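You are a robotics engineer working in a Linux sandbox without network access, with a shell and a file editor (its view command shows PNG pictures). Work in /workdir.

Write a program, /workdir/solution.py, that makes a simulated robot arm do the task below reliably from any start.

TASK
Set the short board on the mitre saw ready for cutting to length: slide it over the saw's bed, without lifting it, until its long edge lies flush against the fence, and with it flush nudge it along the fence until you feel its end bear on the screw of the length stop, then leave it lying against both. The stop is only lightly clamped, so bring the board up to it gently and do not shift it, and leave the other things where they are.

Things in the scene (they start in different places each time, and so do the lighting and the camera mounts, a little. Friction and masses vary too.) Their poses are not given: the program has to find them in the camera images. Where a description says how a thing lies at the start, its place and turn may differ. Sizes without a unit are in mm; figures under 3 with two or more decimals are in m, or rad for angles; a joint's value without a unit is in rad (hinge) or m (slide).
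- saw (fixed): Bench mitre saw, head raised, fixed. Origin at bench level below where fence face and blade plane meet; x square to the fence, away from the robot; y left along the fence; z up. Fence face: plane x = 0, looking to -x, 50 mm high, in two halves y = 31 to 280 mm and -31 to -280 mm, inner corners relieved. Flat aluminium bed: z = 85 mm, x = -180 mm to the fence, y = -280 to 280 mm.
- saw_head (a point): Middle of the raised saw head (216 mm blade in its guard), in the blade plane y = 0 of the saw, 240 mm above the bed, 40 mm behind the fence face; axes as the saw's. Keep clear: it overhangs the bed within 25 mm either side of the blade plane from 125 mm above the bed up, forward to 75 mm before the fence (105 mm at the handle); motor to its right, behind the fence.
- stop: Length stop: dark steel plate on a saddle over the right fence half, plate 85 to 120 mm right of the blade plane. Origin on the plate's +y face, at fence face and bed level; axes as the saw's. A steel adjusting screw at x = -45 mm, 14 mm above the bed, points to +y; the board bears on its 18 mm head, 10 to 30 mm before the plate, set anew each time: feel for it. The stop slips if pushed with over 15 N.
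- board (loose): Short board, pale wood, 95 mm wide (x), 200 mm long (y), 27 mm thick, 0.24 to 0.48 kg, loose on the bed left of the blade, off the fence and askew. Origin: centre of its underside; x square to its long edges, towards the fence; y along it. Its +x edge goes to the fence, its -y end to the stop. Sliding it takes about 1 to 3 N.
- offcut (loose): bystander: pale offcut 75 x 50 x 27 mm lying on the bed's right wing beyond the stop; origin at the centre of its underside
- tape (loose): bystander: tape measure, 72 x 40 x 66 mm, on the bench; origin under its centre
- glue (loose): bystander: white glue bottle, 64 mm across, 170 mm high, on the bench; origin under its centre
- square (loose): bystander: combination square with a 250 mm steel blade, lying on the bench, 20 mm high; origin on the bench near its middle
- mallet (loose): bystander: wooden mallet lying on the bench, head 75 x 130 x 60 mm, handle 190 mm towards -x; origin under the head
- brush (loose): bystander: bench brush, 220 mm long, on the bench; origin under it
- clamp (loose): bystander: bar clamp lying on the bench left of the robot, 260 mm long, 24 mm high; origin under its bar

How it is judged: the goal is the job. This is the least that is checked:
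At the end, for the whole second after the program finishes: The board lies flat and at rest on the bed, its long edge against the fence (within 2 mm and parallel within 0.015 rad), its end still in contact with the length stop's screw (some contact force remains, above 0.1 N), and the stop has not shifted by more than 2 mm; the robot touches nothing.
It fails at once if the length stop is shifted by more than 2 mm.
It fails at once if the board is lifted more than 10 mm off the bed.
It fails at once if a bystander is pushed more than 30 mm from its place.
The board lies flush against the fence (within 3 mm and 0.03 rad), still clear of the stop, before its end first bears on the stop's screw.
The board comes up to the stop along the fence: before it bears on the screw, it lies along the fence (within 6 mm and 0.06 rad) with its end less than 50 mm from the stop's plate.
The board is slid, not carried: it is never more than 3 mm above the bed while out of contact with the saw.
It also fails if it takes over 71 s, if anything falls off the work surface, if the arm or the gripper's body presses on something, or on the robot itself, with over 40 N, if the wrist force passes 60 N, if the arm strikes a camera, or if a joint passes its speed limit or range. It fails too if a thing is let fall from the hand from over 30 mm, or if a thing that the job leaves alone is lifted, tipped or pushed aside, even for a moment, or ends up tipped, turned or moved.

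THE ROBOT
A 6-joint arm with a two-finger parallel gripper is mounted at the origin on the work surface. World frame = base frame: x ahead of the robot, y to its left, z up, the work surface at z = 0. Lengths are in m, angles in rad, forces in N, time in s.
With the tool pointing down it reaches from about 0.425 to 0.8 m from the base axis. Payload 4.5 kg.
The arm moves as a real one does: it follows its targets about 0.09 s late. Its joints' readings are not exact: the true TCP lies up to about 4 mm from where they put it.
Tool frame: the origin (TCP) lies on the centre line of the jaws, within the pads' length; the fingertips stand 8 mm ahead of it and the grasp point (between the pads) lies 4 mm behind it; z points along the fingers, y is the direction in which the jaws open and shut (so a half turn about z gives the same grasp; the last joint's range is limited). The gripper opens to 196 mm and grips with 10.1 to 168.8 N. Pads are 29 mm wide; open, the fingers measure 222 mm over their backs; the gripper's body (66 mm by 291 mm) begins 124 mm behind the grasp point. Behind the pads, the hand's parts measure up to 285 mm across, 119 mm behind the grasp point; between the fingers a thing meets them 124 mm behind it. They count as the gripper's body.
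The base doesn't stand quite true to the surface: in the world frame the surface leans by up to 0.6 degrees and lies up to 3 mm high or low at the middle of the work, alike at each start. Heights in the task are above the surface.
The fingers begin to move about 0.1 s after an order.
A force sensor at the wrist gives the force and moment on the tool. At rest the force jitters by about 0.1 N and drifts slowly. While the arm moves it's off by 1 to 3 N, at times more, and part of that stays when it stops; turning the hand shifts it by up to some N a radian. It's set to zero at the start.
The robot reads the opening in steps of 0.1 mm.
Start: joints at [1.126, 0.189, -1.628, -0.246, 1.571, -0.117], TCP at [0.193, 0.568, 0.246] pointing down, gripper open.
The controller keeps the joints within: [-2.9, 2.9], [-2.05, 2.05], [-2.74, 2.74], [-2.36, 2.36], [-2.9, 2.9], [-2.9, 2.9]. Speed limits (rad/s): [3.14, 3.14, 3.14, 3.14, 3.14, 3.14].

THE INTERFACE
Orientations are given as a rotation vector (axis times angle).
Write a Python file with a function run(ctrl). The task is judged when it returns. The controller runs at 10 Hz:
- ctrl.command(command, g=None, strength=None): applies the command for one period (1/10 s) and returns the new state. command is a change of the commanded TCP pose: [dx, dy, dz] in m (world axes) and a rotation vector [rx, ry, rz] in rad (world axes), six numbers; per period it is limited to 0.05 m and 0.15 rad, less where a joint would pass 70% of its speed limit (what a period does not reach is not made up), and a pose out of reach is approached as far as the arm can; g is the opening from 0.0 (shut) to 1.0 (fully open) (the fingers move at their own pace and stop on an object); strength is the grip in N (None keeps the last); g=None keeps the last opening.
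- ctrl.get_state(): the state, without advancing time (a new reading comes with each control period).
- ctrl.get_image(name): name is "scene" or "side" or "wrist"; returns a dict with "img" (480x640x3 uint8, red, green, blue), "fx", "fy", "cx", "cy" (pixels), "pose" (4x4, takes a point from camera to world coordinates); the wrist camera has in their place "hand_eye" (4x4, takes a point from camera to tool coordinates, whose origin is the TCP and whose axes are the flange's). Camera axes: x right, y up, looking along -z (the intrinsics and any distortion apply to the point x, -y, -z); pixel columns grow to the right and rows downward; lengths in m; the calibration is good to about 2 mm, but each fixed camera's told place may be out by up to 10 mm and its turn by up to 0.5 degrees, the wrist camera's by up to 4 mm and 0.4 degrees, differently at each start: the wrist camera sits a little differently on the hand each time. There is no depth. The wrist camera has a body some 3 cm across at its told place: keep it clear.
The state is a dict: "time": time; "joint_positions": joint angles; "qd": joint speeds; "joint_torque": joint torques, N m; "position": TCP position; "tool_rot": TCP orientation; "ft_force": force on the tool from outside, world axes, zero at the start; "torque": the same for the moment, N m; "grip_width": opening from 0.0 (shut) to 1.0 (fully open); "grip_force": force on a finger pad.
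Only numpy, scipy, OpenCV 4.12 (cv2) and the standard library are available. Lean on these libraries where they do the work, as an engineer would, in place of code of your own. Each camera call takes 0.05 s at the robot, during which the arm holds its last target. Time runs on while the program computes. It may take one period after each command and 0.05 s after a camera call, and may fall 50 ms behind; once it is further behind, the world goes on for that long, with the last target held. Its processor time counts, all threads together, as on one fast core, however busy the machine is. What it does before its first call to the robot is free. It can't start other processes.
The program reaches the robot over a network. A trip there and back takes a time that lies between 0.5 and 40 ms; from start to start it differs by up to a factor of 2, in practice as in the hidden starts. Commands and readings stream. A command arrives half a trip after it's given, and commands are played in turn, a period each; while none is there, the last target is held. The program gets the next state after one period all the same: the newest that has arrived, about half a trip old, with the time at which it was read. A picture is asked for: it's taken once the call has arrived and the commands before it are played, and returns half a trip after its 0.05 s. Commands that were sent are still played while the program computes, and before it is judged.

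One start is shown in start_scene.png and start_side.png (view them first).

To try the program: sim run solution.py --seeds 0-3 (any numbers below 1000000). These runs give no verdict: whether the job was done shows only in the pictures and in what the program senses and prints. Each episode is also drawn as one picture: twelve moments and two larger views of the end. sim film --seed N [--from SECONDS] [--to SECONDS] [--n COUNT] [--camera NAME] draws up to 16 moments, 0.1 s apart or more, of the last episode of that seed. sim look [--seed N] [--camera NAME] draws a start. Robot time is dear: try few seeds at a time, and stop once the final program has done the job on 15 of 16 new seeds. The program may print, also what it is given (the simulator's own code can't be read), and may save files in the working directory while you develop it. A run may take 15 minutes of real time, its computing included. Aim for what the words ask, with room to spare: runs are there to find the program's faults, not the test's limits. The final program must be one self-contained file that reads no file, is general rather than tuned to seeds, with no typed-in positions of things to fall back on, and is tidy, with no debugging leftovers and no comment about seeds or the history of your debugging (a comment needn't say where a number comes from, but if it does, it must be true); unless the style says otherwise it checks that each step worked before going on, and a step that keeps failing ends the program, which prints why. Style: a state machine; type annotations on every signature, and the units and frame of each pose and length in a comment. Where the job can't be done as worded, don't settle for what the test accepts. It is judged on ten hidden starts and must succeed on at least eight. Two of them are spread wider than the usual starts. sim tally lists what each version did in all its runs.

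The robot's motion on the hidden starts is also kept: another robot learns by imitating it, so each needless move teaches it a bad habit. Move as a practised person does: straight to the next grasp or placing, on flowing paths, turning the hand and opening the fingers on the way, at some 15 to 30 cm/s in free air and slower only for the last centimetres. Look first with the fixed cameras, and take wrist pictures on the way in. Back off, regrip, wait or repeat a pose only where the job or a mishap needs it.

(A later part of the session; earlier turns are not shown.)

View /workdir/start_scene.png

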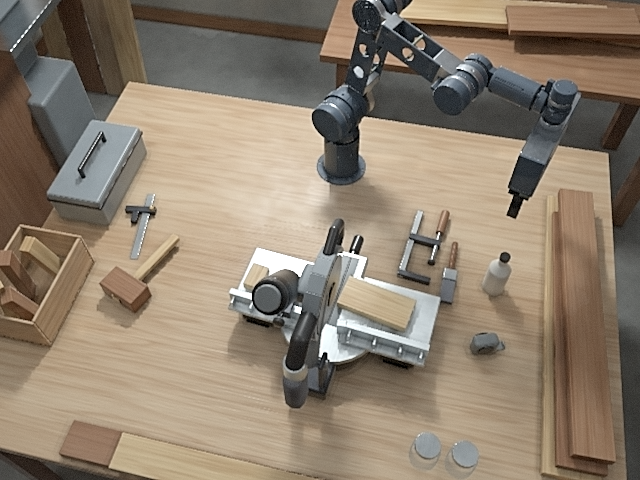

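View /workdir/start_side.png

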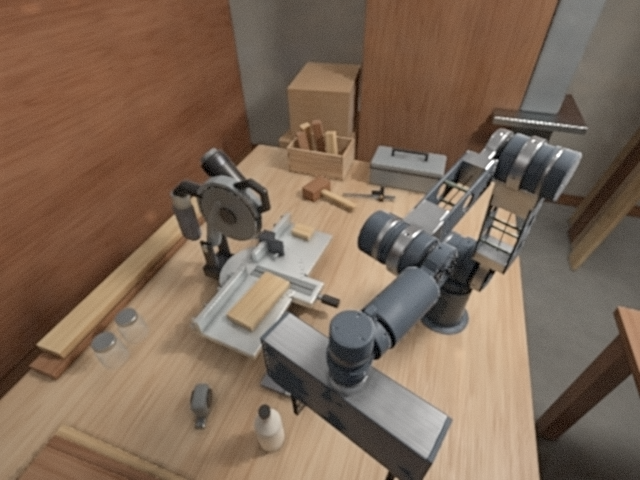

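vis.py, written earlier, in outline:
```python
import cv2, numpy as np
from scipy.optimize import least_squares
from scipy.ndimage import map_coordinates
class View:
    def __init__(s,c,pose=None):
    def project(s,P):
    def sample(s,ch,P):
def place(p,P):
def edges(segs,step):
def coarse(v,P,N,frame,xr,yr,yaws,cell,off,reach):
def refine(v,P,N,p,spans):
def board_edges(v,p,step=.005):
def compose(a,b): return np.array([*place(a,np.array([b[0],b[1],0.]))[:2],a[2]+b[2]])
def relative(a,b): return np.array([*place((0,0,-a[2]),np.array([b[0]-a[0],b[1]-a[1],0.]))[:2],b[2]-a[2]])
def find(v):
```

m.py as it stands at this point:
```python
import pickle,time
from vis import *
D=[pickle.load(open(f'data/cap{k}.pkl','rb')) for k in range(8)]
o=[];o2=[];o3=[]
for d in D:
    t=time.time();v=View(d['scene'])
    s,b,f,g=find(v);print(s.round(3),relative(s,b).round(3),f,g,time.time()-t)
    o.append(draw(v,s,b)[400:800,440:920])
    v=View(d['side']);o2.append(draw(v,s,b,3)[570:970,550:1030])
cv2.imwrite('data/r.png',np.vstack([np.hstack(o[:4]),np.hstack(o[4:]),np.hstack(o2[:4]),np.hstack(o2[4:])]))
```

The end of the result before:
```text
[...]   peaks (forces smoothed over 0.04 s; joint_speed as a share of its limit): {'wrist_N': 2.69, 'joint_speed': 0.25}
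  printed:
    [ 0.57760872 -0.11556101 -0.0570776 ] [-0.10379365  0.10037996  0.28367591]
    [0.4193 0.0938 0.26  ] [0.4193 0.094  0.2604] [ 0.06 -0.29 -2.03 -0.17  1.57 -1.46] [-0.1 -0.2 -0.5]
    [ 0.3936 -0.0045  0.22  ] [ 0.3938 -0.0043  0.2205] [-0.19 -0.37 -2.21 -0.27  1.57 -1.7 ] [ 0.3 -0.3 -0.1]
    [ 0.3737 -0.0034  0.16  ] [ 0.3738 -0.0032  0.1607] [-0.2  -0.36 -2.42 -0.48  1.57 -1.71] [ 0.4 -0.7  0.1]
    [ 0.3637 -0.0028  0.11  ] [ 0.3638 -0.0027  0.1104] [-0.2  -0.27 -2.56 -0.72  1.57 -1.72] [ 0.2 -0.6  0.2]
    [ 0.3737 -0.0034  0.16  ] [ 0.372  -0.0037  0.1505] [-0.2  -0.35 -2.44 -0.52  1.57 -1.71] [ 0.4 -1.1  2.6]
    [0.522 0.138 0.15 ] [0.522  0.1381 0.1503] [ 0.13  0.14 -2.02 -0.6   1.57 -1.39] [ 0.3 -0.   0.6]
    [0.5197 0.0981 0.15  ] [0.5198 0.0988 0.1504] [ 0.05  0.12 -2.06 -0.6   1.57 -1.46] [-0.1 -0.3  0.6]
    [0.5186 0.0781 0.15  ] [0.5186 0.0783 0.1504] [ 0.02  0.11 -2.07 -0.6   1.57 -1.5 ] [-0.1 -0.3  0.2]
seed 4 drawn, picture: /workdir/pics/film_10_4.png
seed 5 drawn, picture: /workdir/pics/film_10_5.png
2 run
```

```bash
cd /workdir; cat > m.py <<'E'
import pickle,glob
from vis import *
from scipy.spatial.transform import Rotation as R
np.set_printoptions(precision=4,suppress=True,linewidth=150)
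o=[]
for fn in sorted(glob.glob('data/e1_*')):
    sc,s,b,log,ims=pickle.load(open(fn,'rb'));row=[]
    for c,st in ims:
        T=np.eye(4);T[:3,:3]=R.from_rotvec(st['tool_rot']).as_matrix();T[:3,3]=st['position']
        v=View(c,T@c['hand_eye']);row.append(draw(v,s,b,1))
    o.append(np.hstack(row[:3]));o.append(np.hstack(row[3:]+[row[0]*0]))
cv2.imwrite('data/r.png',np.vstack(o))
for l in log: print(round(l['time'],3),l['position'],l['ft_force'].round(2))
E
python3 m.py
```

View /workdir/data/r.png

View /workdir/pics/film_10_5.png

```text
0.233 [0.1931 0.5679 0.2461] [-0.35  0.35 -0.16]
0.333 [0.1939 0.5667 0.2463] [-0.5   0.54 -0.16]
0.433 [0.1961 0.5628 0.2463] [-0.36  1.35 -0.06]
0.533 [0.1997 0.5566 0.2467] [-0.04  1.05 -0.66]
0.633 [0.2046 0.5483 0.247 ] [-0.09  0.67  0.1 ]
0.733 [0.2106 0.538  0.2474] [-0.1   0.08 -0.  ]
0.833 [0.2177 0.5258 0.2478] [0.68 0.88 0.1 ]
0.933 [0.2257 0.5121 0.2483] [ 0.23  1.56 -0.16]
1.033 [0.2346 0.4969 0.2488] [0.28 0.97 0.14]
1.133 [0.2442 0.4804 0.2494] [ 0.27  1.48 -0.2 ]
1.233 [0.2547 0.463  0.2502] [0.68 0.01 0.03]
1.333 [0.2656 0.4444 0.2508] [0.88 0.49 0.54]
1.433 [0.277  0.4248 0.2514] [1.69 0.76 0.09]
1.533 [0.2887 0.4046 0.252 ] [-0.18 -0.48 -0.84]
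1.633 [0.3007 0.384  0.2527] [-0.37  0.09  0.22]
1.733 [0.3129 0.3629 0.2533] [ 0.48 -0.32 -0.99]
1.833 [0.3252 0.3417 0.254 ] [ 1.28  0.92 -0.03]
1.933 [0.3375 0.3205 0.2546] [ 1.12 -0.9   0.09]
2.033 [0.3497 0.2995 0.2552] [ 0.19 -0.15  0.61]
2.133 [0.3617 0.2788 0.2559] [-0.31  0.71  0.75]
2.233 [0.3734 0.2586 0.2565] [ 0.4   0.58 -0.33]
2.333 [0.3847 0.239  0.2571] [ 0.01  0.37 -0.14]
2.433 [0.3951 0.2201 0.2571] [ 0.64 -0.3  -0.76]
2.533 [0.4052 0.2023 0.258 ] [-0.65  0.17  0.29]
2.633 [0.4148 0.1858 0.2588] [ 0.01 -0.33  0.91]
2.733 [0.4235 0.1705 0.2592] [0.85 0.18 0.42]
2.833 [0.4314 0.1567 0.2596] [ 1.47 -0.05  0.21]
2.933 [0.4382 0.1446 0.2599] [0.23 0.66 0.5 ]
3.033 [0.444  0.1344 0.26  ] [ 0.   -0.36 -0.3 ]
3.133 [0.4489 0.1262 0.2602] [0.52 0.55 0.82]
3.233 [0.4526 0.1203 0.2603] [ 1.35 -0.41 -0.36]
3.333 [0.455  0.1166 0.2604] [ 1.47 -0.53  0.58]
3.433 [0.4558 0.1152 0.2603] [ 1.45 -0.47  0.12]
3.533 [0.456  0.1152 0.2604] [0.95 0.23 0.24]
3.633 [0.456  0.1152 0.2604] [ 1.12 -0.01  0.2 ]
3.808 [0.4562 0.1148 0.2603] [1.47 1.01 1.17]
3.908 [0.4551 0.1107 0.2583] [ 0.75  1.83 -0.05]
4.008 [0.4516 0.101  0.2537] [ 0.79  0.81 -0.35]
4.108 [0.4468 0.0873 0.2474] [ 0.58  0.63 -0.36]
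4.208 [0.4414 0.0716 0.2402] [ 1.12 -0.02 -0.18]
4.308 [0.4359 0.0559 0.233 ] [ 0.07 -0.9  -1.11]
4.408 [0.4312 0.0423 0.2266] [-0.23 -1.19 -0.14]
4.508 [0.4278 0.0327 0.2222] [ 0.54 -1.25 -1.16]
4.608 [0.4264 0.0287 0.2205] [ 0.25 -0.67 -0.43]
4.708 [0.4264 0.0281 0.2204] [0.62 0.28 0.06]
4.808 [0.4264 0.0281 0.2205] [0.53 0.23 0.02]
4.983 [0.4263 0.0282 0.2198] [0.87 0.24 1.94]
5.083 [0.4243 0.0283 0.2134] [1.66 1.64 2.3 ]
5.183 [0.4197 0.0287 0.1998] [1.05 0.23 1.08]
5.283 [0.4138 0.0293 0.1826] [ 0.25  0.49 -0.23]
5.383 [0.4086 0.0298 0.1682] [-1.18  0.37 -2.46]
5.483 [0.4063 0.0301 0.1614] [ 0.17 -0.04 -1.95]
5.583 [0.4064 0.0301 0.1608] [0.98 0.41 0.64]
5.683 [0.4065 0.03   0.1607] [0.55 0.25 0.07]
5.867 [0.4066 0.0302 0.1604] [ 0.77 -0.03  0.53]
5.967 [0.4063 0.0302 0.1582] [ 0.88 -0.26  0.74]
6.067 [0.4051 0.0304 0.1525] [1.04 0.07 0.34]
6.167 [0.4034 0.0306 0.1444] [ 0.56  0.04 -0.28]
6.267 [0.4015 0.0308 0.1353] [ 0.21 -0.29  0.09]
6.367 [0.3996 0.031  0.1262] [-0.17 -0.09 -0.03]
6.467 [0.3979 0.0312 0.1183] [-0.03 -0.32 -1.29]
6.567 [0.3967 0.0314 0.1127] [ 0.29  0.57 -0.64]
6.667 [0.3963 0.0314 0.1105] [ 0.47 -0.27 -0.41]
6.767 [0.3965 0.0314 0.1104] [ 0.8  -0.19  0.37]
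6.867 [0.3965 0.0314 0.1104] [ 0.77 -0.29  0.27]
7.042 [0.3963 0.0314 0.1109] [ 0.21 -0.1  -1.91]
7.142 [0.3972 0.0312 0.1179] [ 0.31 -0.15 -3.3 ]
7.242 [0.4008 0.0309 0.1338] [ 0.02 -0.04 -0.33]
7.342 [0.4047 0.0305 0.1504] [1.6  0.39 2.74]
7.442 [0.4068 0.0305 0.1589] [-0.08 -0.36  1.99]
7.542 [0.4087 0.0322 0.1602] [-0.37 -0.76  0.42]
7.642 [0.4138 0.0366 0.1595] [-0.81  0.28  0.2 ]
7.742 [0.4225 0.0433 0.1591] [ 0.15 -0.76  0.27]
7.842 [0.4335 0.052  0.1584] [ 0.04 -0.43 -0.03]
7.942 [0.4464 0.0623 0.1576] [-0.14  1.16 -0.23]
8.042 [0.4606 0.0737 0.1567] [ 0.17 -0.05  0.01]
8.142 [0.4757 0.0857 0.1557] [ 0.15 -1.01  0.39]
8.242 [0.4911 0.098  0.1547] [ 0.77 -0.04  0.37]
8.342 [0.5062 0.1101 0.1537] [ 0.11  0.87 -0.17]
8.442 [0.5209 0.1215 0.153 ] [-0.31  0.6  -0.16]
8.542 [0.5338 0.1319 0.1521] [-0.39  0.55 -0.46]
8.642 [0.5447 0.1407 0.1513] [ 1.41 -0.17 -0.53]
8.742 [0.5532 0.1475 0.1507] [ 1.03  0.69 -0.68]
8.842 [0.5585 0.1519 0.1503] [ 1.13  0.67 -0.3 ]
8.942 [0.5607 0.1536 0.1503] [ 1.09  0.36 -0.14]
9.042 [0.5609 0.1538 0.1503] [ 0.19 -0.25  0.32]
9.142 [0.5609 0.1538 0.1503] [ 0.53 -0.43  0.15]
9.325 [0.561  0.1537 0.1503] [ 0.34 -0.25  0.25]
9.425 [0.561  0.1536 0.1503] [0.29 0.4  0.3 ]
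9.525 [0.5608 0.1522 0.15  ] [0.76 0.   0.32]
9.625 [0.5603 0.1498 0.1498] [ 0.77 -0.03  0.23]
9.725 [0.5601 0.1468 0.15  ] [0.55 0.32 0.03]
9.825 [0.5597 0.1434 0.1502] [ 0.78 -0.37 -0.03]
9.925 [0.5594 0.1397 0.1503] [0.62 0.2  0.24]
10.025 [0.5589 0.1357 0.1503] [-0.05 -0.07  0.08]
10.125 [0.5586 0.1318 0.1504] [0.33 0.39 0.17]
10.225 [0.5581 0.1279 0.1504] [0.64 0.88 0.33]
10.325 [0.5577 0.1243 0.1504] [ 0.22 -0.04 -0.39]
10.425 [0.5573 0.121  0.1504] [ 0.1   0.03 -0.2 ]
10.525 [0.557  0.1182 0.1504] [ 0.03  0.06 -0.16]
10.625 [0.5568 0.116  0.1504] [ 0.23 -0.09  0.01]
10.725 [0.5566 0.1146 0.1504] [ 0.04 -0.14 -0.31]
10.825 [0.5566 0.1141 0.1504] [ 0.24 -0.   -0.23]
10.925 [0.5565 0.114  0.1503] [ 0.29  0.32 -0.2 ]
11.025 [0.5565 0.114  0.1504] [ 0.19  0.37 -0.06]
11.125 [0.5565 0.1139 0.1504] [ 0.26  0.24 -0.04]
11.225 [0.5565 0.1138 0.1504] [0.14 0.33 0.08]
11.325 [0.5565 0.1137 0.1504] [ 0.16  0.34 -0.11]
11.425 [0.5565 0.1135 0.1504] [0.13 0.45 0.09]
11.525 [0.5565 0.1133 0.1504] [ 0.21  0.46 -0.18]
11.625 [0.5565 0.1131 0.1504] [ 0.26  0.4  -0.07]
11.725 [0.5564 0.1129 0.1504] [ 0.46  0.53 -0.03]
11.825 [0.5564 0.1126 0.1504] [0.37 0.45 0.07]
11.925 [0.5564 0.1123 0.1504] [0.34 0.33 0.33]
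12.025 [0.5563 0.112  0.1503] [ 0.51  0.29 -0.08]
12.125 [0.5563 0.1116 0.1504] [ 0.52  0.54 -0.17]
12.225 [0.5562 0.1113 0.1504] [ 0.56  0.48 -0.23]
12.325 [0.5562 0.1109 0.1504] [0.69 0.57 0.22]
12.425 [0.5562 0.1106 0.1504] [ 0.55  0.66 -0.06]
12.525 [0.5561 0.1102 0.1504] [ 0.82  0.44 -0.02]
12.625 [0.5561 0.1098 0.1504] [0.5  0.65 0.17]
12.725 [0.556  0.1093 0.1503] [0.58 0.66 0.16]
12.825 [0.556  0.1089 0.1504] [0.6  0.41 0.08]
12.925 [0.5559 0.1084 0.1504] [0.29 0.37 0.19]
13.025 [0.5559 0.108  0.1504] [0.42 0.34 0.23]
13.125 [0.5558 0.1075 0.1504] [ 0.55  0.35 -0.05]
13.225 [0.5558 0.1071 0.1504] [0.42 0.34 0.08]
13.325 [0.5557 0.1066 0.1503] [0.33 0.6  0.58]
13.425 [0.5557 0.1061 0.1504] [0.69 0.78 0.29]
13.525 [0.5556 0.1056 0.1504] [0.43 0.43 0.31]
13.625 [0.5556 0.1051 0.1504] [0.5  0.74 0.04]
13.725 [0.5555 0.1046 0.1504] [0.49 0.6  0.25]
13.825 [0.5554 0.1041 0.1504] [0.67 0.38 0.06]
13.925 [0.5554 0.1036 0.1504] [0.73 0.53 0.13]
14.025 [0.5553 0.1031 0.1504] [0.49 0.47 0.23]
14.125 [0.5553 0.1026 0.1504] [0.61 0.6  0.11]
14.225 [0.5552 0.1021 0.1504] [0.77 0.42 0.04]
14.325 [0.5552 0.1016 0.1504] [ 0.49  0.35 -0.13]
14.425 [0.5551 0.1012 0.1504] [0.67 0.28 0.23]
14.525 [0.5551 0.1007 0.1504] [0.72 0.48 0.22]
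14.625 [0.555  0.1002 0.1504] [0.62 0.51 0.35]
14.725 [0.555  0.0998 0.1504] [0.6  0.48 0.  ]
14.825 [0.5549 0.0993 0.1504] [0.77 0.13 0.18]
14.925 [0.5549 0.0989 0.1504] [0.72 0.3  0.08]
15.025 [0.5548 0.0985 0.1504] [ 0.8  -0.11  0.  ]
15.125 [0.5548 0.0981 0.1504] [ 0.77  0.03 -0.02]
15.225 [0.5547 0.0977 0.1504] [ 0.63 -0.   -0.03]
15.325 [0.5547 0.0973 0.1504] [ 0.74 -0.05 -0.23]
15.425 [0.5547 0.0969 0.1504] [0.57 0.2  0.21]
15.525 [0.5546 0.0966 0.1504] [ 0.62 -0.07  0.15]
15.625 [0.5546 0.0962 0.1504] [0.4  0.12 0.05]
15.725 [0.5545 0.0959 0.1504] [ 0.58 -0.1   0.29]
15.825 [0.5545 0.0957 0.1504] [0.4  0.06 0.21]
15.925 [0.5545 0.0954 0.1504] [ 0.63 -0.12  0.28]
16.025 [0.5545 0.0951 0.1504] [ 0.33 -0.06  0.09]
16.125 [0.5544 0.0949 0.1504] [ 0.43  0.15 -0.08]
16.225 [0.5544 0.0947 0.1504] [0.17 0.25 0.16]
16.325 [0.5544 0.0946 0.1504] [ 0.12 -0.03 -0.03]
16.425 [0.5544 0.0944 0.1504] [ 0.06 -0.14  0.14]
16.525 [0.5544 0.0944 0.1504] [ 0.16 -0.1   0.21]
16.625 [0.5543 0.0943 0.1504] [ 0.41 -0.06  0.13]
16.725 [0.5544 0.0942 0.1504] [ 0.28 -0.05  0.01]
16.825 [0.5543 0.0942 0.1504] [0.24 0.09 0.19]
16.925 [0.5544 0.0942 0.1504] [0.23 0.09 0.15]
17.025 [0.5544 0.0941 0.1504] [0.07 0.04 0.09]
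17.125 [0.5543 0.0942 0.1504] [0.28 0.09 0.03]
17.225 [0.5543 0.0941 0.1504] [ 0.19  0.03 -0.04]
```

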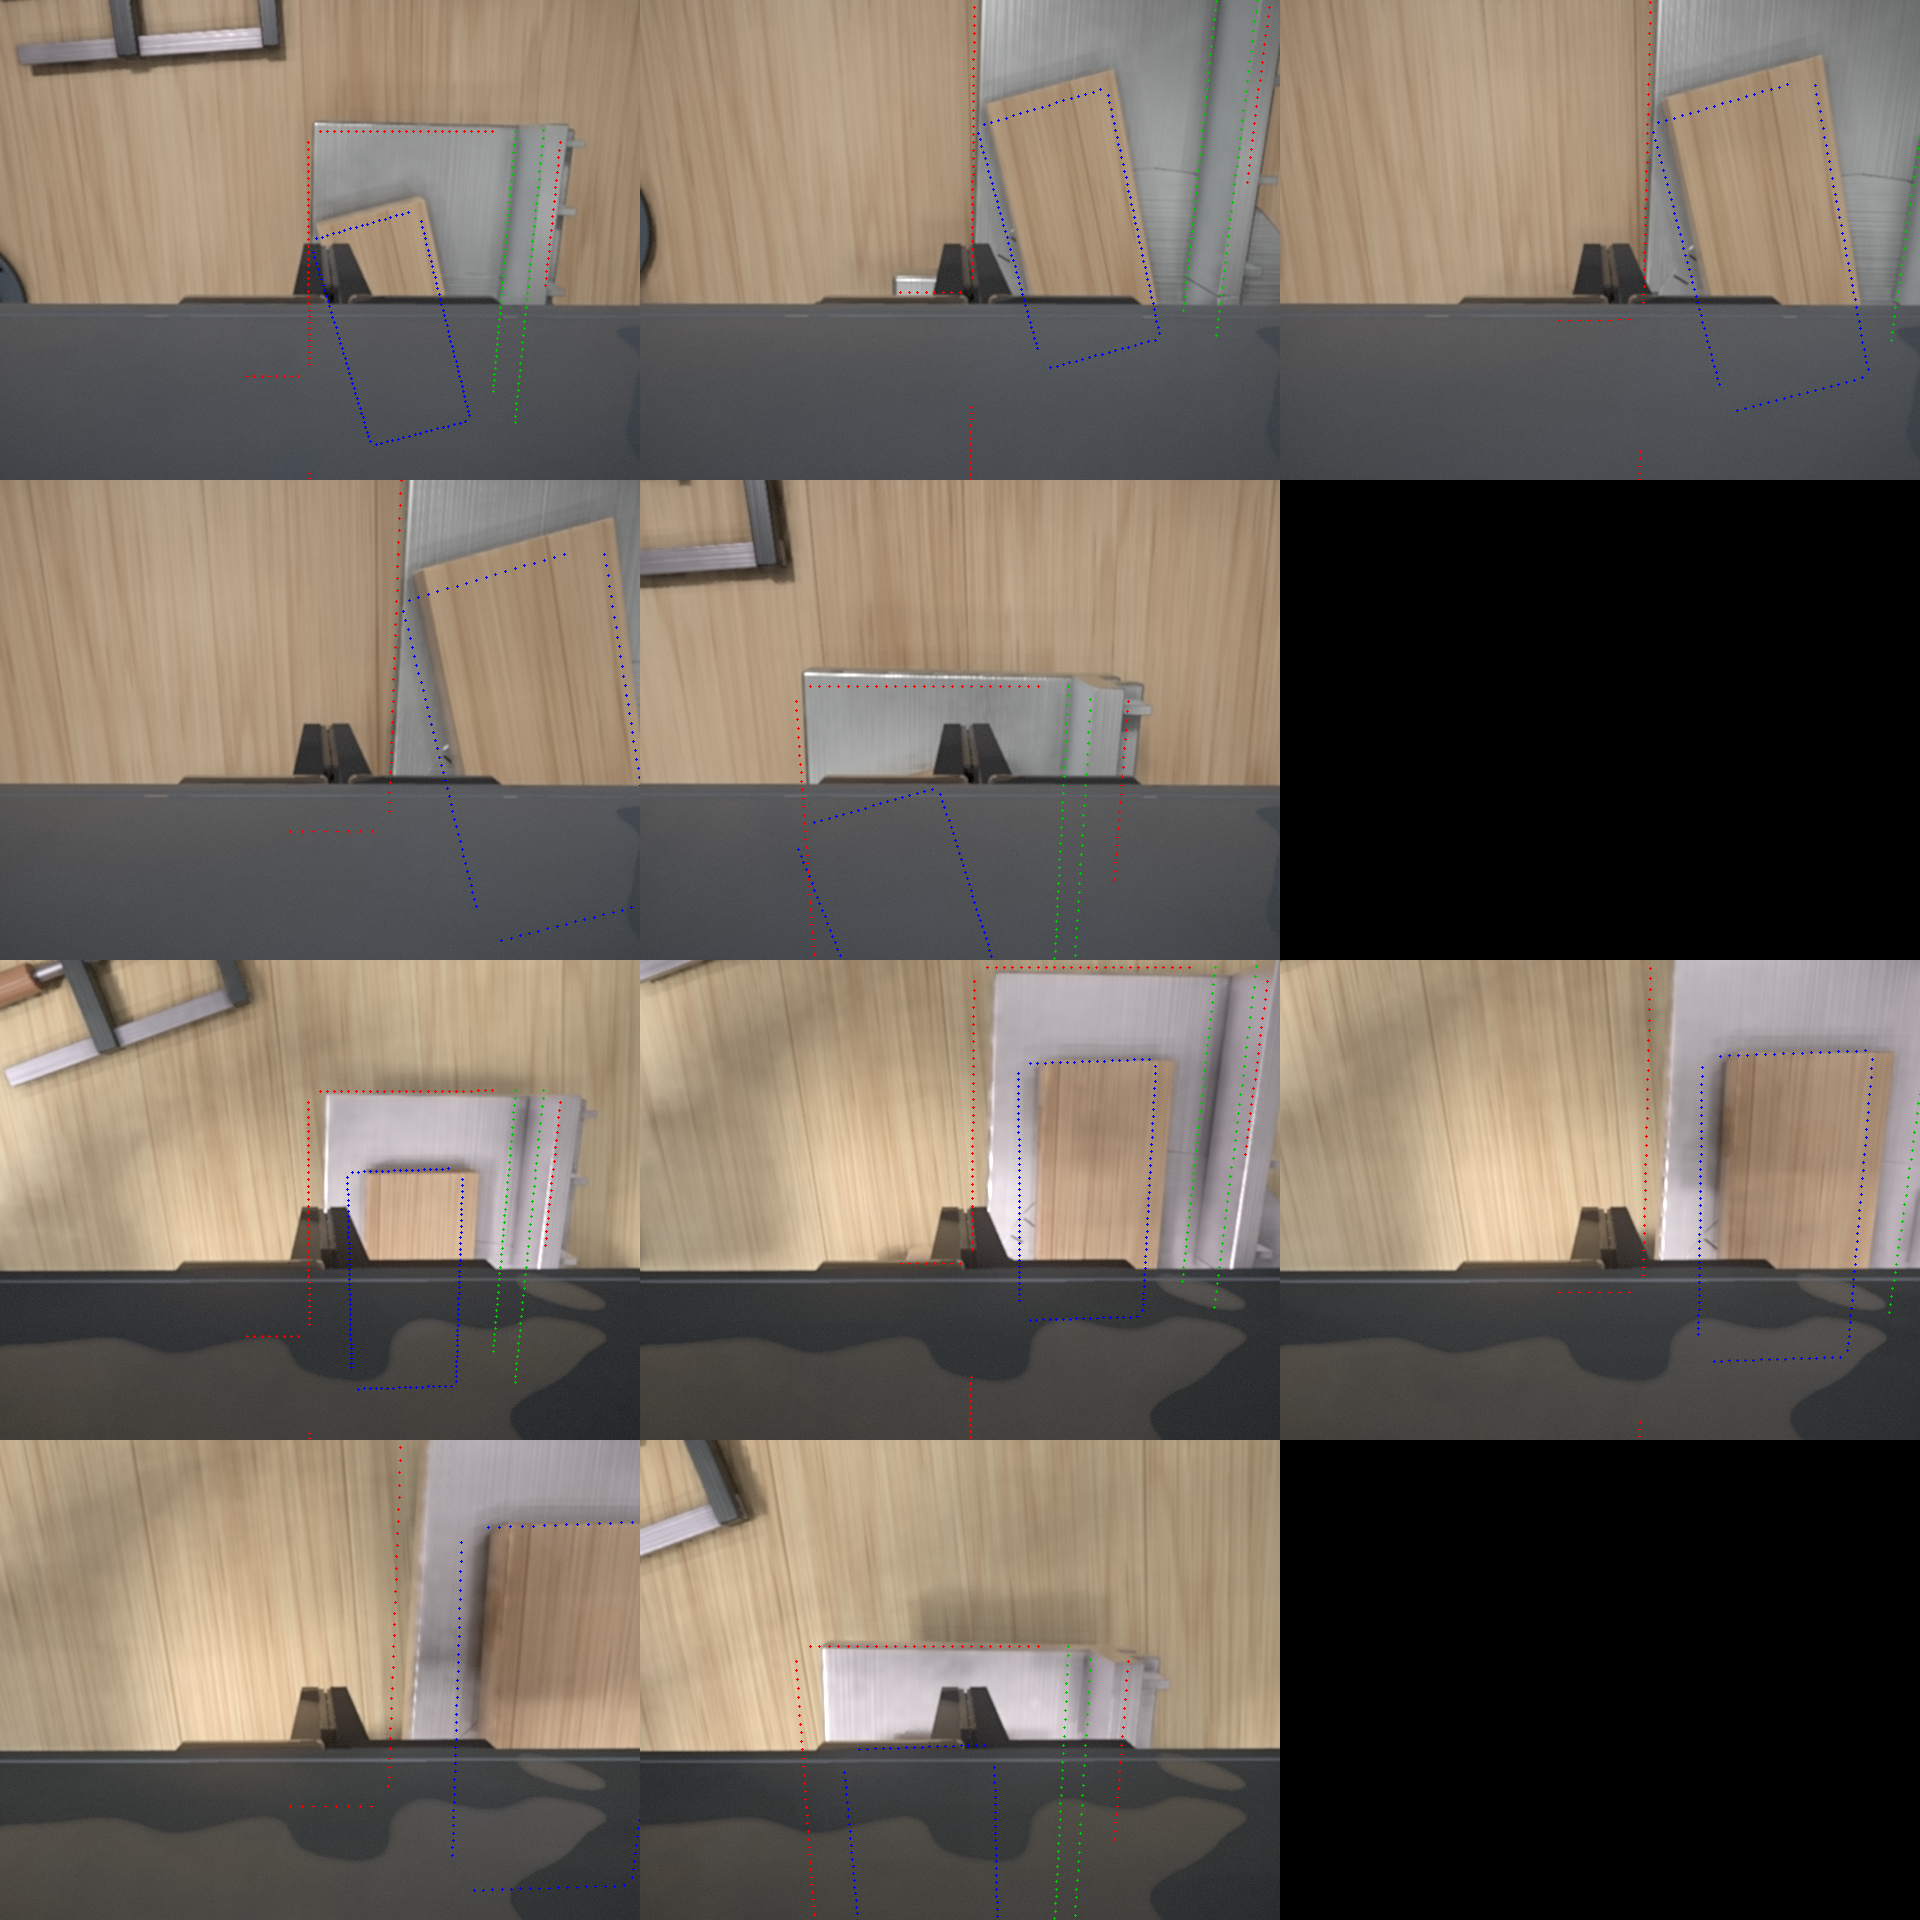

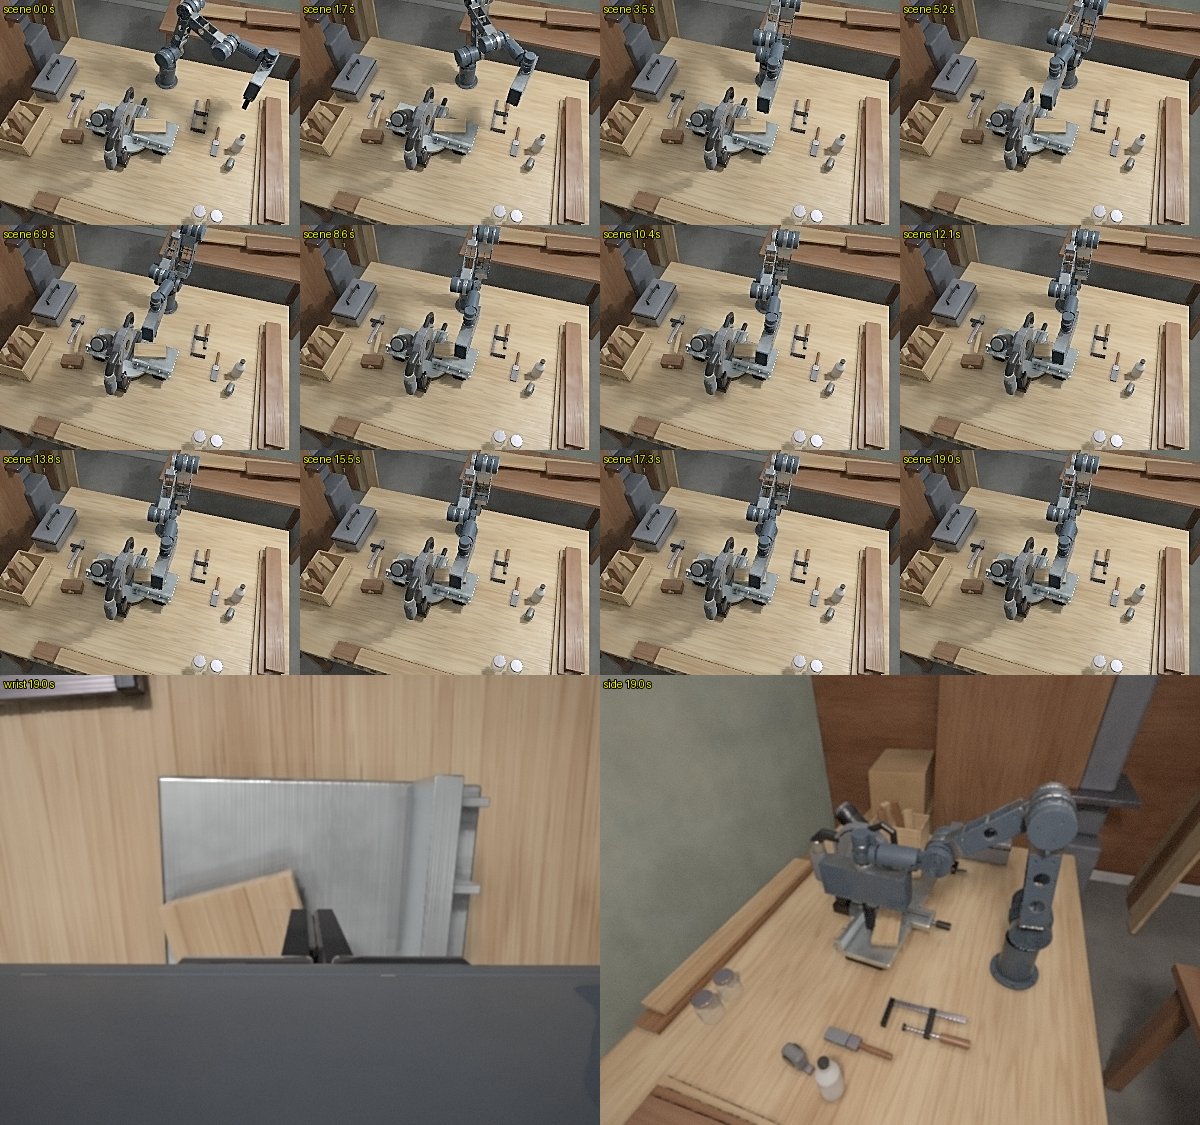

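```bash
cd /workdir; cat > e2.py <<'E'
import pickle,sys,os
exec(open('vis.py').read())
from scipy.spatial.transform import Rotation as R
np.set_printoptions(precision=4,suppress=True,linewidth=150)
def run(ctrl):
    log=[];ims=[]
    sc=ctrl.get_image('scene');sd=ctrl.get_image('side');v=View(sc);s,b,f,g=find(v);rb=relative(s,b);print(s,rb)
    st=ctrl.get_state();cur=[np.array(st['position']),R.from_rotvec(st['tool_rot'])]
    def Rt(): return R.from_euler('z',s[2])*R.from_matrix([[0,1,0],[1,0,0],[0,0,-1]])
    def loc(p): return np.r_[relative(s,np.r_[p[:2],0])[:2],p[2]]
    def cmd(d,dr=np.zeros(3),pr=False):
        st=ctrl.command(np.r_[d,dr],g=0.,strength=60);cur[0]=cur[0]+d;log.append((cur[0],st))
        F=place((0,0,-s[2]),st['ft_force'])
        if pr: print(round(st['time'],2),(loc(cur[0])*1e3).round(2),(loc(st['position'])*1e3).round(2),F.round(2),st['torque'].round(3))
        return F
    def go(p,vel,wait=0,pr=False):
        p=place(s,np.array(p));p0,r0=cur;n=int(np.linalg.norm(p-p0)/vel*15)+1;dr=(Rt()*r0.inv()).as_rotvec();u0=0
        for i in range(1,n+1):
            t=i/n;u=t*t*(3-2*t);cmd((p-p0)*(u-u0),dr*(u-u0),pr);u0=u
        cur[1]=Rt()
        for i in range(wait): cmd(np.zeros(3),pr=pr)
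    def pic():
        c=ctrl.get_image('wrist');st=ctrl.get_state();ims.append((c,st))
        T=np.eye(4);T[:3,:3]=R.from_rotvec(st['tool_rot']).as_matrix();T[:3,3]=st['position']
        return View(c,T@c['hand_eye'])
    def vis(v,p,P,N):
        u=v.project(place(p,P));k=(u[:,0]>20)&(u[:,0]<620)&(u[:,1]>15)&(u[:,1]<280)&~((abs(u[:,0]-325)<55)&(u[:,1]>225));return P[k],N[k]
    def feel(d,ax,sg,lim,n):
        F0=cmd(np.zeros(3))
        for i in range(n):
            F=cmd(place((0,0,s[2]),np.array(d)),pr=True)
            if sg*(F-F0)[ax]>lim: break
        for i in range(5): cmd(np.zeros(3),pr=True)
    go([-.16,.15,.21],.25,3);v=pic()
    s,f=refine(v,*vis(v,s,*edges(SAW[:1]+SAW[2:3],.003)),s,(.025,.01,.005));b=compose(s,rb)
    b,g=refine(v,*vis(v,b,*board_edges(v,b,.003)),b,(.01,.005));rb=relative(s,b);print(s,rb,f,g)
    x0=rb[0]-.0475/np.cos(rb[2])-.015*abs(np.tan(rb[2]))-.013-.012;y=rb[1]+.005
    go([x0,y,.14],.2);go([x0,y,.106],.1)
    go([-.116,y,.106],.05,pr=True)
    feel([.0004,0,0],0,-1,6,50)
    v=pic();b=compose(s,(-.0475,rb[1],0));b,g=refine(v,*vis(v,b,*board_edges(v,b,.003)),b,(.025,.01,.005));rb=relative(s,b);print(rb,g)
    xf=loc(cur[0])[0];ye=rb[1]+.1+.0145
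    go([xf-.01,y,.106],.05,pr=True);go([xf-.01,ye+.012,.106],.15);go([xf+.038,ye+.012,.106],.1)
    go([xf+.046,.165,.106],.04,pr=True)
    feel([.00004,-.0004,0],1,1,7,180)
    pic()
    for i in range(8): cmd(place((0,0,s[2]),np.array([0,.0002,0])),pr=True)
    p=loc(cur[0]);go(p+[0,.01,0],.05);go(p+[0,.01,.08],.2,2);pic()
    pickle.dump((sc,sd,s,b,log,ims),open(f'data/e2_{s[0]:.3f}.pkl','wb'))
E
sim run e2.py --seeds 5
```

```text
seed 5: ran (23.64 s, 0.07 s of it while the program computed)
  peaks (forces smoothed over 0.04 s; joint_speed as a share of its limit): {'wrist_N': 29.26, 'joint_speed': 0.22}
  printed:
    [ 0.5776 -0.1156 -0.0571] [-0.1038  0.1004  0.2837]
    [ 0.5771 -0.1122 -0.078 ] [-0.1034  0.1086  0.2775] 1.0 0.9852941176470589
    5.38 [-181.56  113.61  106.  ] [-181.9   113.83  106.72] [ 0.29 -0.06 -1.07] [-0.02   0.004  0.019]
    5.48 [-180.19  113.61  106.  ] [-181.6   113.81  106.19] [ 0.11 -0.53 -0.54] [-0.015  0.01   0.023]
    5.58 [-178.02  113.61  106.  ] [-180.53  113.76  105.98] [ 0.56 -0.33 -0.58] [-0.035  0.     0.039]
    5.68 [-175.17  113.61  106.  ] [-178.1   113.6   106.19] [ 0.18 -0.75 -0.09] [-0.034  0.001  0.023]
    5.78 [-171.72  113.61  106.  ] [-175.11  113.51  106.28] [ 0.13 -0.46  0.57] [-0.036  0.031  0.018]
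    5.88 [-167.77  113.61  106.  ] [-171.63  113.55  106.3 ] [-2.4  -0.17  1.17] [0.121 0.626 0.028]
    5.98 [-163.43  113.61  106.  ] [-167.72  113.64  106.29] [-1.08 -0.1   1.02] [0.066 0.268 0.02 ]
    6.08 [-158.79  113.61  106.  ] [-163.33  113.74  106.33] [-0.46 -0.12  0.21] [0.054 0.251 0.02 ]
    6.18 [-153.95  113.61  106.  ] [-158.71  113.77  106.31] [-0.88 -0.75  0.19] [0.037 0.27  0.022]
    6.28 [-149.02  113.61  106.  ] [-153.85  113.81  106.34] [-1.32  0.03 -0.16] [0.043 0.23  0.025]
    6.38 [-144.08  113.61  106.  ] [-148.92  113.8   106.34] [-0.87  0.19 -0.16] [0.046 0.241 0.019]
    6.48 [-139.24  113.61  106.  ] [-143.98  113.82  106.38] [-0.2  -0.31 -0.17] [0.048 0.198 0.031]
    6.58 [-134.61  113.61  106.  ] [-139.15  113.8   106.37] [-0.64 -0.3  -0.06] [0.025 0.234 0.023]
    6.68 [-130.26  113.61  106.  ] [-134.47  113.72  106.42] [-0.37  0.01 -0.09] [0.024 0.199 0.031]
    6.78 [-126.32  113.61  106.  ] [-130.08  113.73  106.47] [-0.81 -0.45 -0.61] [0.023 0.178 0.02 ]
    6.88 [-122.87  113.61  106.  ] [-125.99  113.73  106.59] [-0.39  0.29 -1.1 ] [0.031 0.189 0.016]
    6.98 [-120.01  113.61  106.  ] [-122.59  113.75  106.56] [-0.71  0.04 -0.71] [0.054 0.201 0.016]
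    7.08 [-117.85  113.61  106.  ] [-119.85  113.75  106.51] [-1.42 -0.08 -0.1 ] [0.122 0.297 0.032]
    7.18 [-116.48  113.61  106.  ] [-117.75  113.76  106.49] [-1.57  0.18  0.45] [0.144 0.312 0.042]
    7.28 [-116.    113.61  106.  ] [-116.42  113.76  106.48] [-1.32 -0.25  0.67] [0.166 0.332 0.039]
    7.48 [-115.6   113.61  106.  ] [-115.83  113.78  106.46] [-1.76  0.13  1.2 ] [0.191 0.428 0.04 ]
    7.58 [-115.2   113.61  106.  ] [-115.51  113.79  106.44] [-1.67  0.04  1.11] [0.227 0.406 0.041]
    7.68 [-114.8   113.61  106.  ] [-115.11  113.76  106.42] [-1.95  0.16  0.97] [0.224 0.41  0.035]
    7.78 [-114.4   113.61  106.  ] [-114.73  113.77  106.4 ] [-1.73  0.08  1.21] [0.228 0.43  0.048]
    7.88 [-114.    113.61  106.  ] [-114.31  113.77  106.42] [-1.59  0.25  1.24] [0.231 0.43  0.051]
    7.98 [-113.6   113.61  106.  ] [-113.91  113.77  106.42] [-1.93  0.35  1.18] [0.239 0.436 0.041]
    8.08 [-113.2   113.61  106.  ] [-113.53  113.75  106.41] [-1.78  0.24  1.4 ] [0.243 0.443 0.037]
    8.18 [-112.8   113.61  106.  ] [-113.11  113.77  106.42] [-1.89  0.3   1.53] [0.246 0.464 0.043]
    8.28 [-112.4   113.61  106.  ] [-112.74  113.73  106.38] [-1.97  0.53  1.37] [0.253 0.441 0.032]
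    8.38 [-112.    113.61  106.  ] [-112.33  113.76  106.39] [-1.8   0.61  1.31] [0.255 0.437 0.045]
    8.48 [-111.6   113.61  106.  ] [-111.91  113.75  106.42] [-1.79  0.59  1.64] [0.269 0.442 0.041]
    8.58 [-111.2   113.61  106.  ] [-111.55  113.74  106.37] [-1.43  0.78  1.56] [0.25  0.43  0.035]
    8.68 [-110.8   113.61  106.  ] [-111.14  113.76  106.38] [-1.52  0.64  1.6 ] [0.281 0.459 0.039]
    8.78 [-110.4   113.61  106.  ] [-110.75  113.76  106.39] [-1.78  0.71  2.04] [0.292 0.495 0.04 ]
    8.88 [-110.    113.61  106.  ] [-110.34  113.74  106.4 ] [-2.87  0.81  3.07] [0.339 0.773 0.048]
    8.98 [-109.6   113.61  106.  ] [-110.22  113.78  106.35] [-15.24   0.31  14.76] [0.532 4.008 0.062]
    9.08 [-109.6   113.61  106.  ] [-110.23  113.77  106.29] [-21.72   0.4   20.83] [0.679 5.705 0.062]
    9.18 [-109.6   113.61  106.  ] [-110.21  113.79  106.32] [-21.21   0.3   20.29] [0.653 5.597 0.063]
    9.28 [-109.6   113.61  106.  ] [-110.2   113.77  106.32] [-21.14   0.33  20.2 ] [0.646 5.586 0.052]
    9.38 [-109.6   113.61  106.  ] [-110.22  113.77  106.31] [-21.3    0.43  20.38] [0.644 5.593 0.066]
    9.48 [-109.6   113.61  106.  ] [-110.19  113.75  106.33] [-21.24   0.28  20.35] [0.652 5.586 0.055]
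    [-0.0479  0.0952 -0.0009] 0.6282051282051282
    9.67 [-112.19  113.61  106.  ] [-110.26  113.81  106.32] [-13.76   0.09  16.12] [0.457 3.685 0.048]
    9.77 [-117.01  113.61  106.  ] [-112.31  113.86  106.  ] [ 1.31 -0.86  0.45] [-0.042 -0.082  0.02 ]
    9.87 [-119.6   113.61  106.  ] [-116.67  114.04  105.86] [-0.47  0.03  0.25] [-0.006  0.063  0.005]
    11.87 [-71.55 221.34 106.  ] [-71.77 221.78 106.35] [ 0.19 -0.53  0.1 ] [-0.02  -0.033  0.006]
    11.97 [-71.41 220.36 106.  ] [-71.47 221.38 106.34] [-0.49 -0.18  0.06] [-0.002  0.036  0.001]
    12.07 [-71.19 218.8  106.  ] [-71.22 220.43 106.33] [-0.16 -0.03 -0.22] [0.006 0.015 0.007]
    12.17 [-70.9  216.74 106.  ] [-70.81 218.92 106.28] [ 0.18 -0.13  0.25] [ 0.001 -0.005  0.014]
    12.27 [-70.55 214.22 106.  ] [-70.8  216.8  105.91] [0.37 0.26 0.28] [-0.008  0.01   0.012]
    12.37 [-70.14 211.33 106.  ] [-70.64 214.24 105.86] [ 0.1  -0.2   0.02] [ 0.003  0.009 -0.004]
    12.47 [-69.69 208.11 106.  ] [-70.27 211.28 105.97] [ 0.54  0.3  -0.31] [ 0.016 -0.005 -0.003]
    12.57 [-69.2  204.64 106.  ] [-69.71 208.12 106.17] [-0.11 -0.22 -0.12] [-0.016  0.03   0.005]
    12.67 [-68.68 200.98 106.  ] [-69.31 204.95 106.22] [-1.23  0.58  0.42] [0.368 0.329 0.015]
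    12.77 [-68.14 197.19 106.  ] [-68.86 201.36 106.18] [-1.24  1.12  0.33] [ 0.324  0.307 -0.013]
    12.87 [-67.6  193.34 106.  ] [-68.29 197.55 106.2 ] [-0.8   1.18 -0.08] [ 0.299  0.272 -0.015]
    12.97 [-67.06 189.48 106.  ] [-67.67 193.7  106.28] [-1.    0.54 -0.34] [0.298 0.259 0.002]
    13.07 [-66.52 185.69 106.  ] [-67.07 189.82 106.32] [-0.91  0.72 -0.2 ] [ 0.292  0.274 -0.004]
    13.17 [-66.   182.03 106.  ] [-66.49 186.01 106.36] [-1.33  1.1  -0.78] [0.285 0.275 0.008]
    13.27 [-65.51 178.56 106.  ] [-65.99 182.27 106.35] [-1.33  0.83 -0.7 ] [0.274 0.266 0.01 ]
    13.37 [-65.06 175.35 106.  ] [-65.48 178.76 106.37] [-0.71  0.96 -0.26] [0.283 0.25  0.015]
    13.47 [-64.65 172.45 106.  ] [-65.   175.53 106.38] [-1.08  0.63  0.04] [0.285 0.278 0.003]
    13.57 [-64.3  169.94 106.  ] [-64.59 172.63 106.39] [-1.44  0.8   0.33] [0.289 0.268 0.004]
    13.67 [-64.01 167.87 106.  ] [-64.21 170.1  106.42] [-1.08  0.5  -0.25] [0.281 0.275 0.   ]
    13.77 [-63.79 166.32 106.  ] [-63.94 168.07 106.38] [-0.84  0.57 -0.25] [0.29  0.262 0.006]
    13.87 [-63.65 165.34 106.  ] [-63.74 166.5  106.36] [-0.79  0.55 -0.04] [0.273 0.257 0.009]
    13.97 [-63.6 165.  106. ] [-63.6  165.52 106.39] [-0.82  0.7   0.38] [0.271 0.287 0.009]
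    14.17 [-63.56 164.6  106.  ] [-63.56 165.07 106.39] [-1.15  1.    0.39] [0.324 0.325 0.002]
    14.27 [-63.52 164.2  106.  ] [-63.52 164.75 106.38] [-0.9   0.84  0.19] [0.318 0.312 0.005]
    14.37 [-63.48 163.8  106.  ] [-63.49 164.32 106.37] [-1.07  0.8  -0.01] [ 0.314  0.318 -0.004]
    14.47 [-63.44 163.4  106.  ] [-63.44 163.93 106.35] [-0.93  0.76 -0.18] [0.308 0.301 0.001]
    14.57 [-63.4 163.  106. ] [-63.38 163.53 106.39] [-1.07  0.97 -0.16] [ 0.307  0.307 -0.006]
    14.67 [-63.36 162.6  106.  ] [-63.34 163.11 106.37] [-1.1   0.91 -0.14] [ 0.326  0.309 -0.003]
    14.77 [-63.32 162.2  106.  ] [-63.31 162.74 106.38] [-1.24  0.83  0.1 ] [ 0.3    0.328 -0.012]
    14.87 [-63.28 161.8  106.  ] [-63.26 162.3  106.38] [-1.26  0.79  0.28] [ 0.302  0.335 -0.003]
    14.97 [-63.24 161.4  106.  ] [-63.25 161.88 106.35] [-1.3   0.94  0.26] [ 0.296  0.335 -0.005]
    15.07 [-63.2 161.  106. ] [-63.18 161.51 106.39] [-1.49  0.84  0.19] [ 0.307  0.341 -0.002]
    15.17 [-63.16 160.6  106.  ] [-63.15 161.1  106.37] [-1.44  0.86  0.17] [ 0.312  0.337 -0.005]
    15.27 [-63.12 160.2  106.  ] [-63.1  160.72 106.37] [-1.63  0.95  0.03] [ 0.315  0.345 -0.014]
    15.37 [-63.08 159.8  106.  ] [-63.05 160.32 106.4 ] [-1.27  0.94 -0.  ] [ 0.309  0.344 -0.008]
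    15.47 [-63.04 159.4  106.  ] [-63.02 159.93 106.39] [-1.62  1.14 -0.09] [ 0.32   0.331 -0.011]
    15.57 [-63. 159. 106.] [-62.97 159.51 106.38] [-1.31  0.98 -0.14] [ 0.309  0.32  -0.01 ]
    15.67 [-62.96 158.6  106.  ] [-62.96 159.11 106.36] [-1.19  0.71 -0.04] [0.32  0.323 0.001]
    15.77 [-62.92 158.2  106.  ] [-62.91 158.72 106.38] [-1.38  0.82  0.04] [ 0.311  0.328 -0.005]
    15.87 [-62.88 157.8  106.  ] [-62.87 158.3  106.37] [-1.23  0.91  0.05] [ 0.329  0.325 -0.011]
    15.97 [-62.84 157.4  106.  ] [-62.84 157.92 106.36] [-1.5   0.82 -0.02] [ 0.324  0.332 -0.008]
    16.07 [-62.8 157.  106. ] [-62.79 157.51 106.4 ] [-1.51  0.96  0.04] [ 0.32   0.327 -0.013]
    16.17 [-62.76 156.6  106.  ] [-62.72 157.09 106.42] [-1.34  0.73 -0.07] [ 0.315  0.32  -0.009]
    16.27 [-62.72 156.2  106.  ] [-62.7  156.72 106.38] [-1.14  0.82 -0.13] [ 0.317  0.315 -0.004]
    16.37 [-62.68 155.8  106.  ] [-62.65 156.32 106.39] [-1.14  0.93 -0.18] [ 0.316  0.303 -0.002]
    16.47 [-62.64 155.4  106.  ] [-62.62 155.91 106.39] [-0.85  0.83 -0.09] [0.305 0.29  0.   ]
    16.57 [-62.6 155.  106. ] [-62.57 155.55 106.39] [-0.76  1.06 -0.32] [0.315 0.295 0.004]
    16.67 [-62.56 154.6  106.  ] [-62.53 155.1  106.38] [-1.06  1.05 -0.02] [0.324 0.297 0.   ]
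    16.77 [-62.52 154.2  106.  ] [-62.5  154.71 106.39] [-1.2   0.74  0.37] [0.298 0.312 0.012]
    16.87 [-62.48 153.8  106.  ] [-62.47 154.31 106.38] [-1.39  0.66  0.31] [ 0.298  0.336 -0.   ]
    16.97 [-62.44 153.4  106.  ] [-62.42 153.93 106.38] [-1.    0.93  0.43] [ 0.308  0.335 -0.005]
    17.07 [-62.4 153.  106. ] [-62.37 153.49 106.41] [-1.21  0.77  0.29] [ 0.306  0.34  -0.006]
    17.17 [-62.36 152.6  106.  ] [-62.34 153.1  106.39] [-0.91  0.74  0.27] [ 0.3    0.324 -0.   ]
    17.27 [-62.32 152.2  106.  ] [-62.33 152.71 106.35] [-0.96  1.08  0.26] [ 0.314  0.32  -0.009]
    17.37 [-62.28 151.8  106.  ] [-62.27 152.31 106.38] [-1.33  0.97  0.28] [ 0.32   0.321 -0.006]
    17.47 [-62.24 151.4  106.  ] [-62.23 151.95 106.38] [-1.36  0.98 -0.19] [ 0.317  0.322 -0.01 ]
    17.57 [-62.2 151.  106. ] [-62.18 151.52 106.39] [-1.38  0.88 -0.24] [ 0.314  0.323 -0.005]
    17.67 [-62.16 150.6  106.  ] [-62.13 151.13 106.39] [-1.4   0.97 -0.24] [ 0.331  0.323 -0.011]
    17.77 [-62.12 150.2  106.  ] [-62.1  150.69 106.38] [-1.19  1.14 -0.54] [ 0.323  0.31  -0.015]
    17.87 [-62.08 149.8  106.  ] [-62.06 150.28 106.37] [-1.28  0.85 -0.69] [0.33  0.306 0.001]
    17.97 [-62.04 149.4  106.  ] [-62.01 149.93 106.39] [-1.19  1.02 -0.6 ] [ 0.331  0.306 -0.007]
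    18.07 [-62. 149. 106.] [-61.99 149.51 106.39] [-0.9   0.81 -0.33] [0.307 0.291 0.006]
    18.17 [-61.96 148.6  106.  ] [-61.96 149.12 106.35] [-1.19  0.67 -0.33] [0.308 0.298 0.002]
    18.27 [-61.92 148.2  106.  ] [-61.92 148.7  106.37] [-1.25  0.81 -0.37] [ 0.306  0.308 -0.005]
    18.37 [-61.88 147.8  106.  ] [-61.87 148.33 106.37] [-1.37  0.94  0.02] [ 0.325  0.321 -0.007]
    18.47 [-61.84 147.4  106.  ] [-61.82 147.92 106.4 ] [-0.94  1.08 -0.25] [ 0.32   0.307 -0.006]
    18.57 [-61.8 147.  106. ] [-61.75 147.49 106.41] [-0.97  1.06 -0.11] [ 0.321  0.307 -0.002]
    18.67 [-61.76 146.6  106.  ] [-61.75 147.11 106.38] [-1.29  0.86 -0.23] [ 0.316  0.329 -0.005]
    18.77 [-61.72 146.2  106.  ] [-61.7  146.71 106.39] [-1.17  0.92  0.11] [0.316 0.31  0.002]
    18.87 [-61.68 145.8  106.  ] [-61.67 146.31 106.36] [-1.11  0.9  -0.06] [ 0.318  0.32  -0.006]
    18.97 [-61.64 145.4  106.  ] [-61.63 145.92 106.38] [-1.15  1.07  0.04] [0.314 0.32  0.002]
    19.07 [-61.6 145.  106. ] [-61.57 145.48 106.38] [-1.36  0.97  0.19] [0.301 0.327 0.001]
    19.17 [-61.56 144.6  106.  ] [-61.54 145.17 106.4 ] [-1.91  2.34  0.41] [0.778 0.436 0.002]
    19.27 [-61.52 144.2  106.  ] [-61.55 145.12 106.37] [-2.53  3.72  1.23] [ 1.112  0.617 -0.021]
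    19.37 [-61.48 143.8  106.  ] [-61.52 145.07 106.41] [-3.37  5.27  2.21] [ 1.544  0.861 -0.019]
    19.47 [-61.44 143.4  106.  ] [-61.54 145.08 106.4 ] [-4.36  6.56  2.85] [ 1.855  1.07  -0.031]
    19.57 [-61.4 143.  106. ] [-61.56 145.09 106.4 ] [-5.04  7.54  3.69] [ 2.172  1.275 -0.054]
    19.67 [-61.36 142.6  106.  ] [-61.54 145.08 106.43] [-5.68  8.8   4.27] [ 2.515  1.462 -0.045]
    19.77 [-61.36 142.6  106.  ] [-61.53 145.08 106.42] [-6.21  9.45  4.71] [ 2.709  1.584 -0.061]
    19.87 [-61.36 142.6  106.  ] [-61.56 145.07 106.42] [-6.04  9.28  4.86] [ 2.72   1.553 -0.058]
    19.97 [-61.36 142.6  106.  ] [-61.53 145.07 106.43] [-6.15  9.42  4.84] [ 2.714  1.558 -0.054]
    20.07 [-61.36 142.6  106.  ] [-61.53 145.09 106.44] [-6.07  9.46  4.73] [ 2.716  1.56  -0.056]
    20.17 [-61.36 142.6  106.  ] [-61.53 145.06 106.42] [-6.03  9.32  4.8 ] [ 2.715  1.558 -0.066]
    20.35 [-61.36 142.8  106.  ] [-61.55 145.09 106.44] [-6.1   9.36  4.8 ] [ 2.72   1.559 -0.056]
    20.45 [-61.36 143.   106.  ] [-61.56 145.07 106.42] [-6.09  9.48  4.81] [ 2.713  1.564 -0.05 ]
    20.55 [-61.36 143.2  106.  ] [-61.52 145.08 106.45] [-6.13  9.39  4.75] [ 2.718  1.552 -0.061]
    20.65 [-61.36 143.4  106.  ] [-61.53 145.09 106.43] [-5.92  9.37  4.8 ] [ 2.718  1.566 -0.057]
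    20.75 [-61.36 143.6  106.  ] [-61.54 145.05 106.42] [-5.39  7.7   4.21] [ 2.282  1.426 -0.058]
    20.85 [-61.36 143.8  106.  ] [-61.55 145.09 106.4 ] [-4.21  6.67  3.51] [ 1.952  1.119 -0.04 ]
    20.95 [-61.36 144.   106.  ] [-61.53 145.09 106.43] [-2.6   6.18  2.25] [ 1.803  0.673 -0.013]
    21.05 [-61.36 144.2  106.  ] [-61.55 145.12 106.46] [-1.02  5.65  1.08] [1.624 0.192 0.019]
seed 5 drawn, picture: /workdir/pics/film_11_5.png
1 run
```

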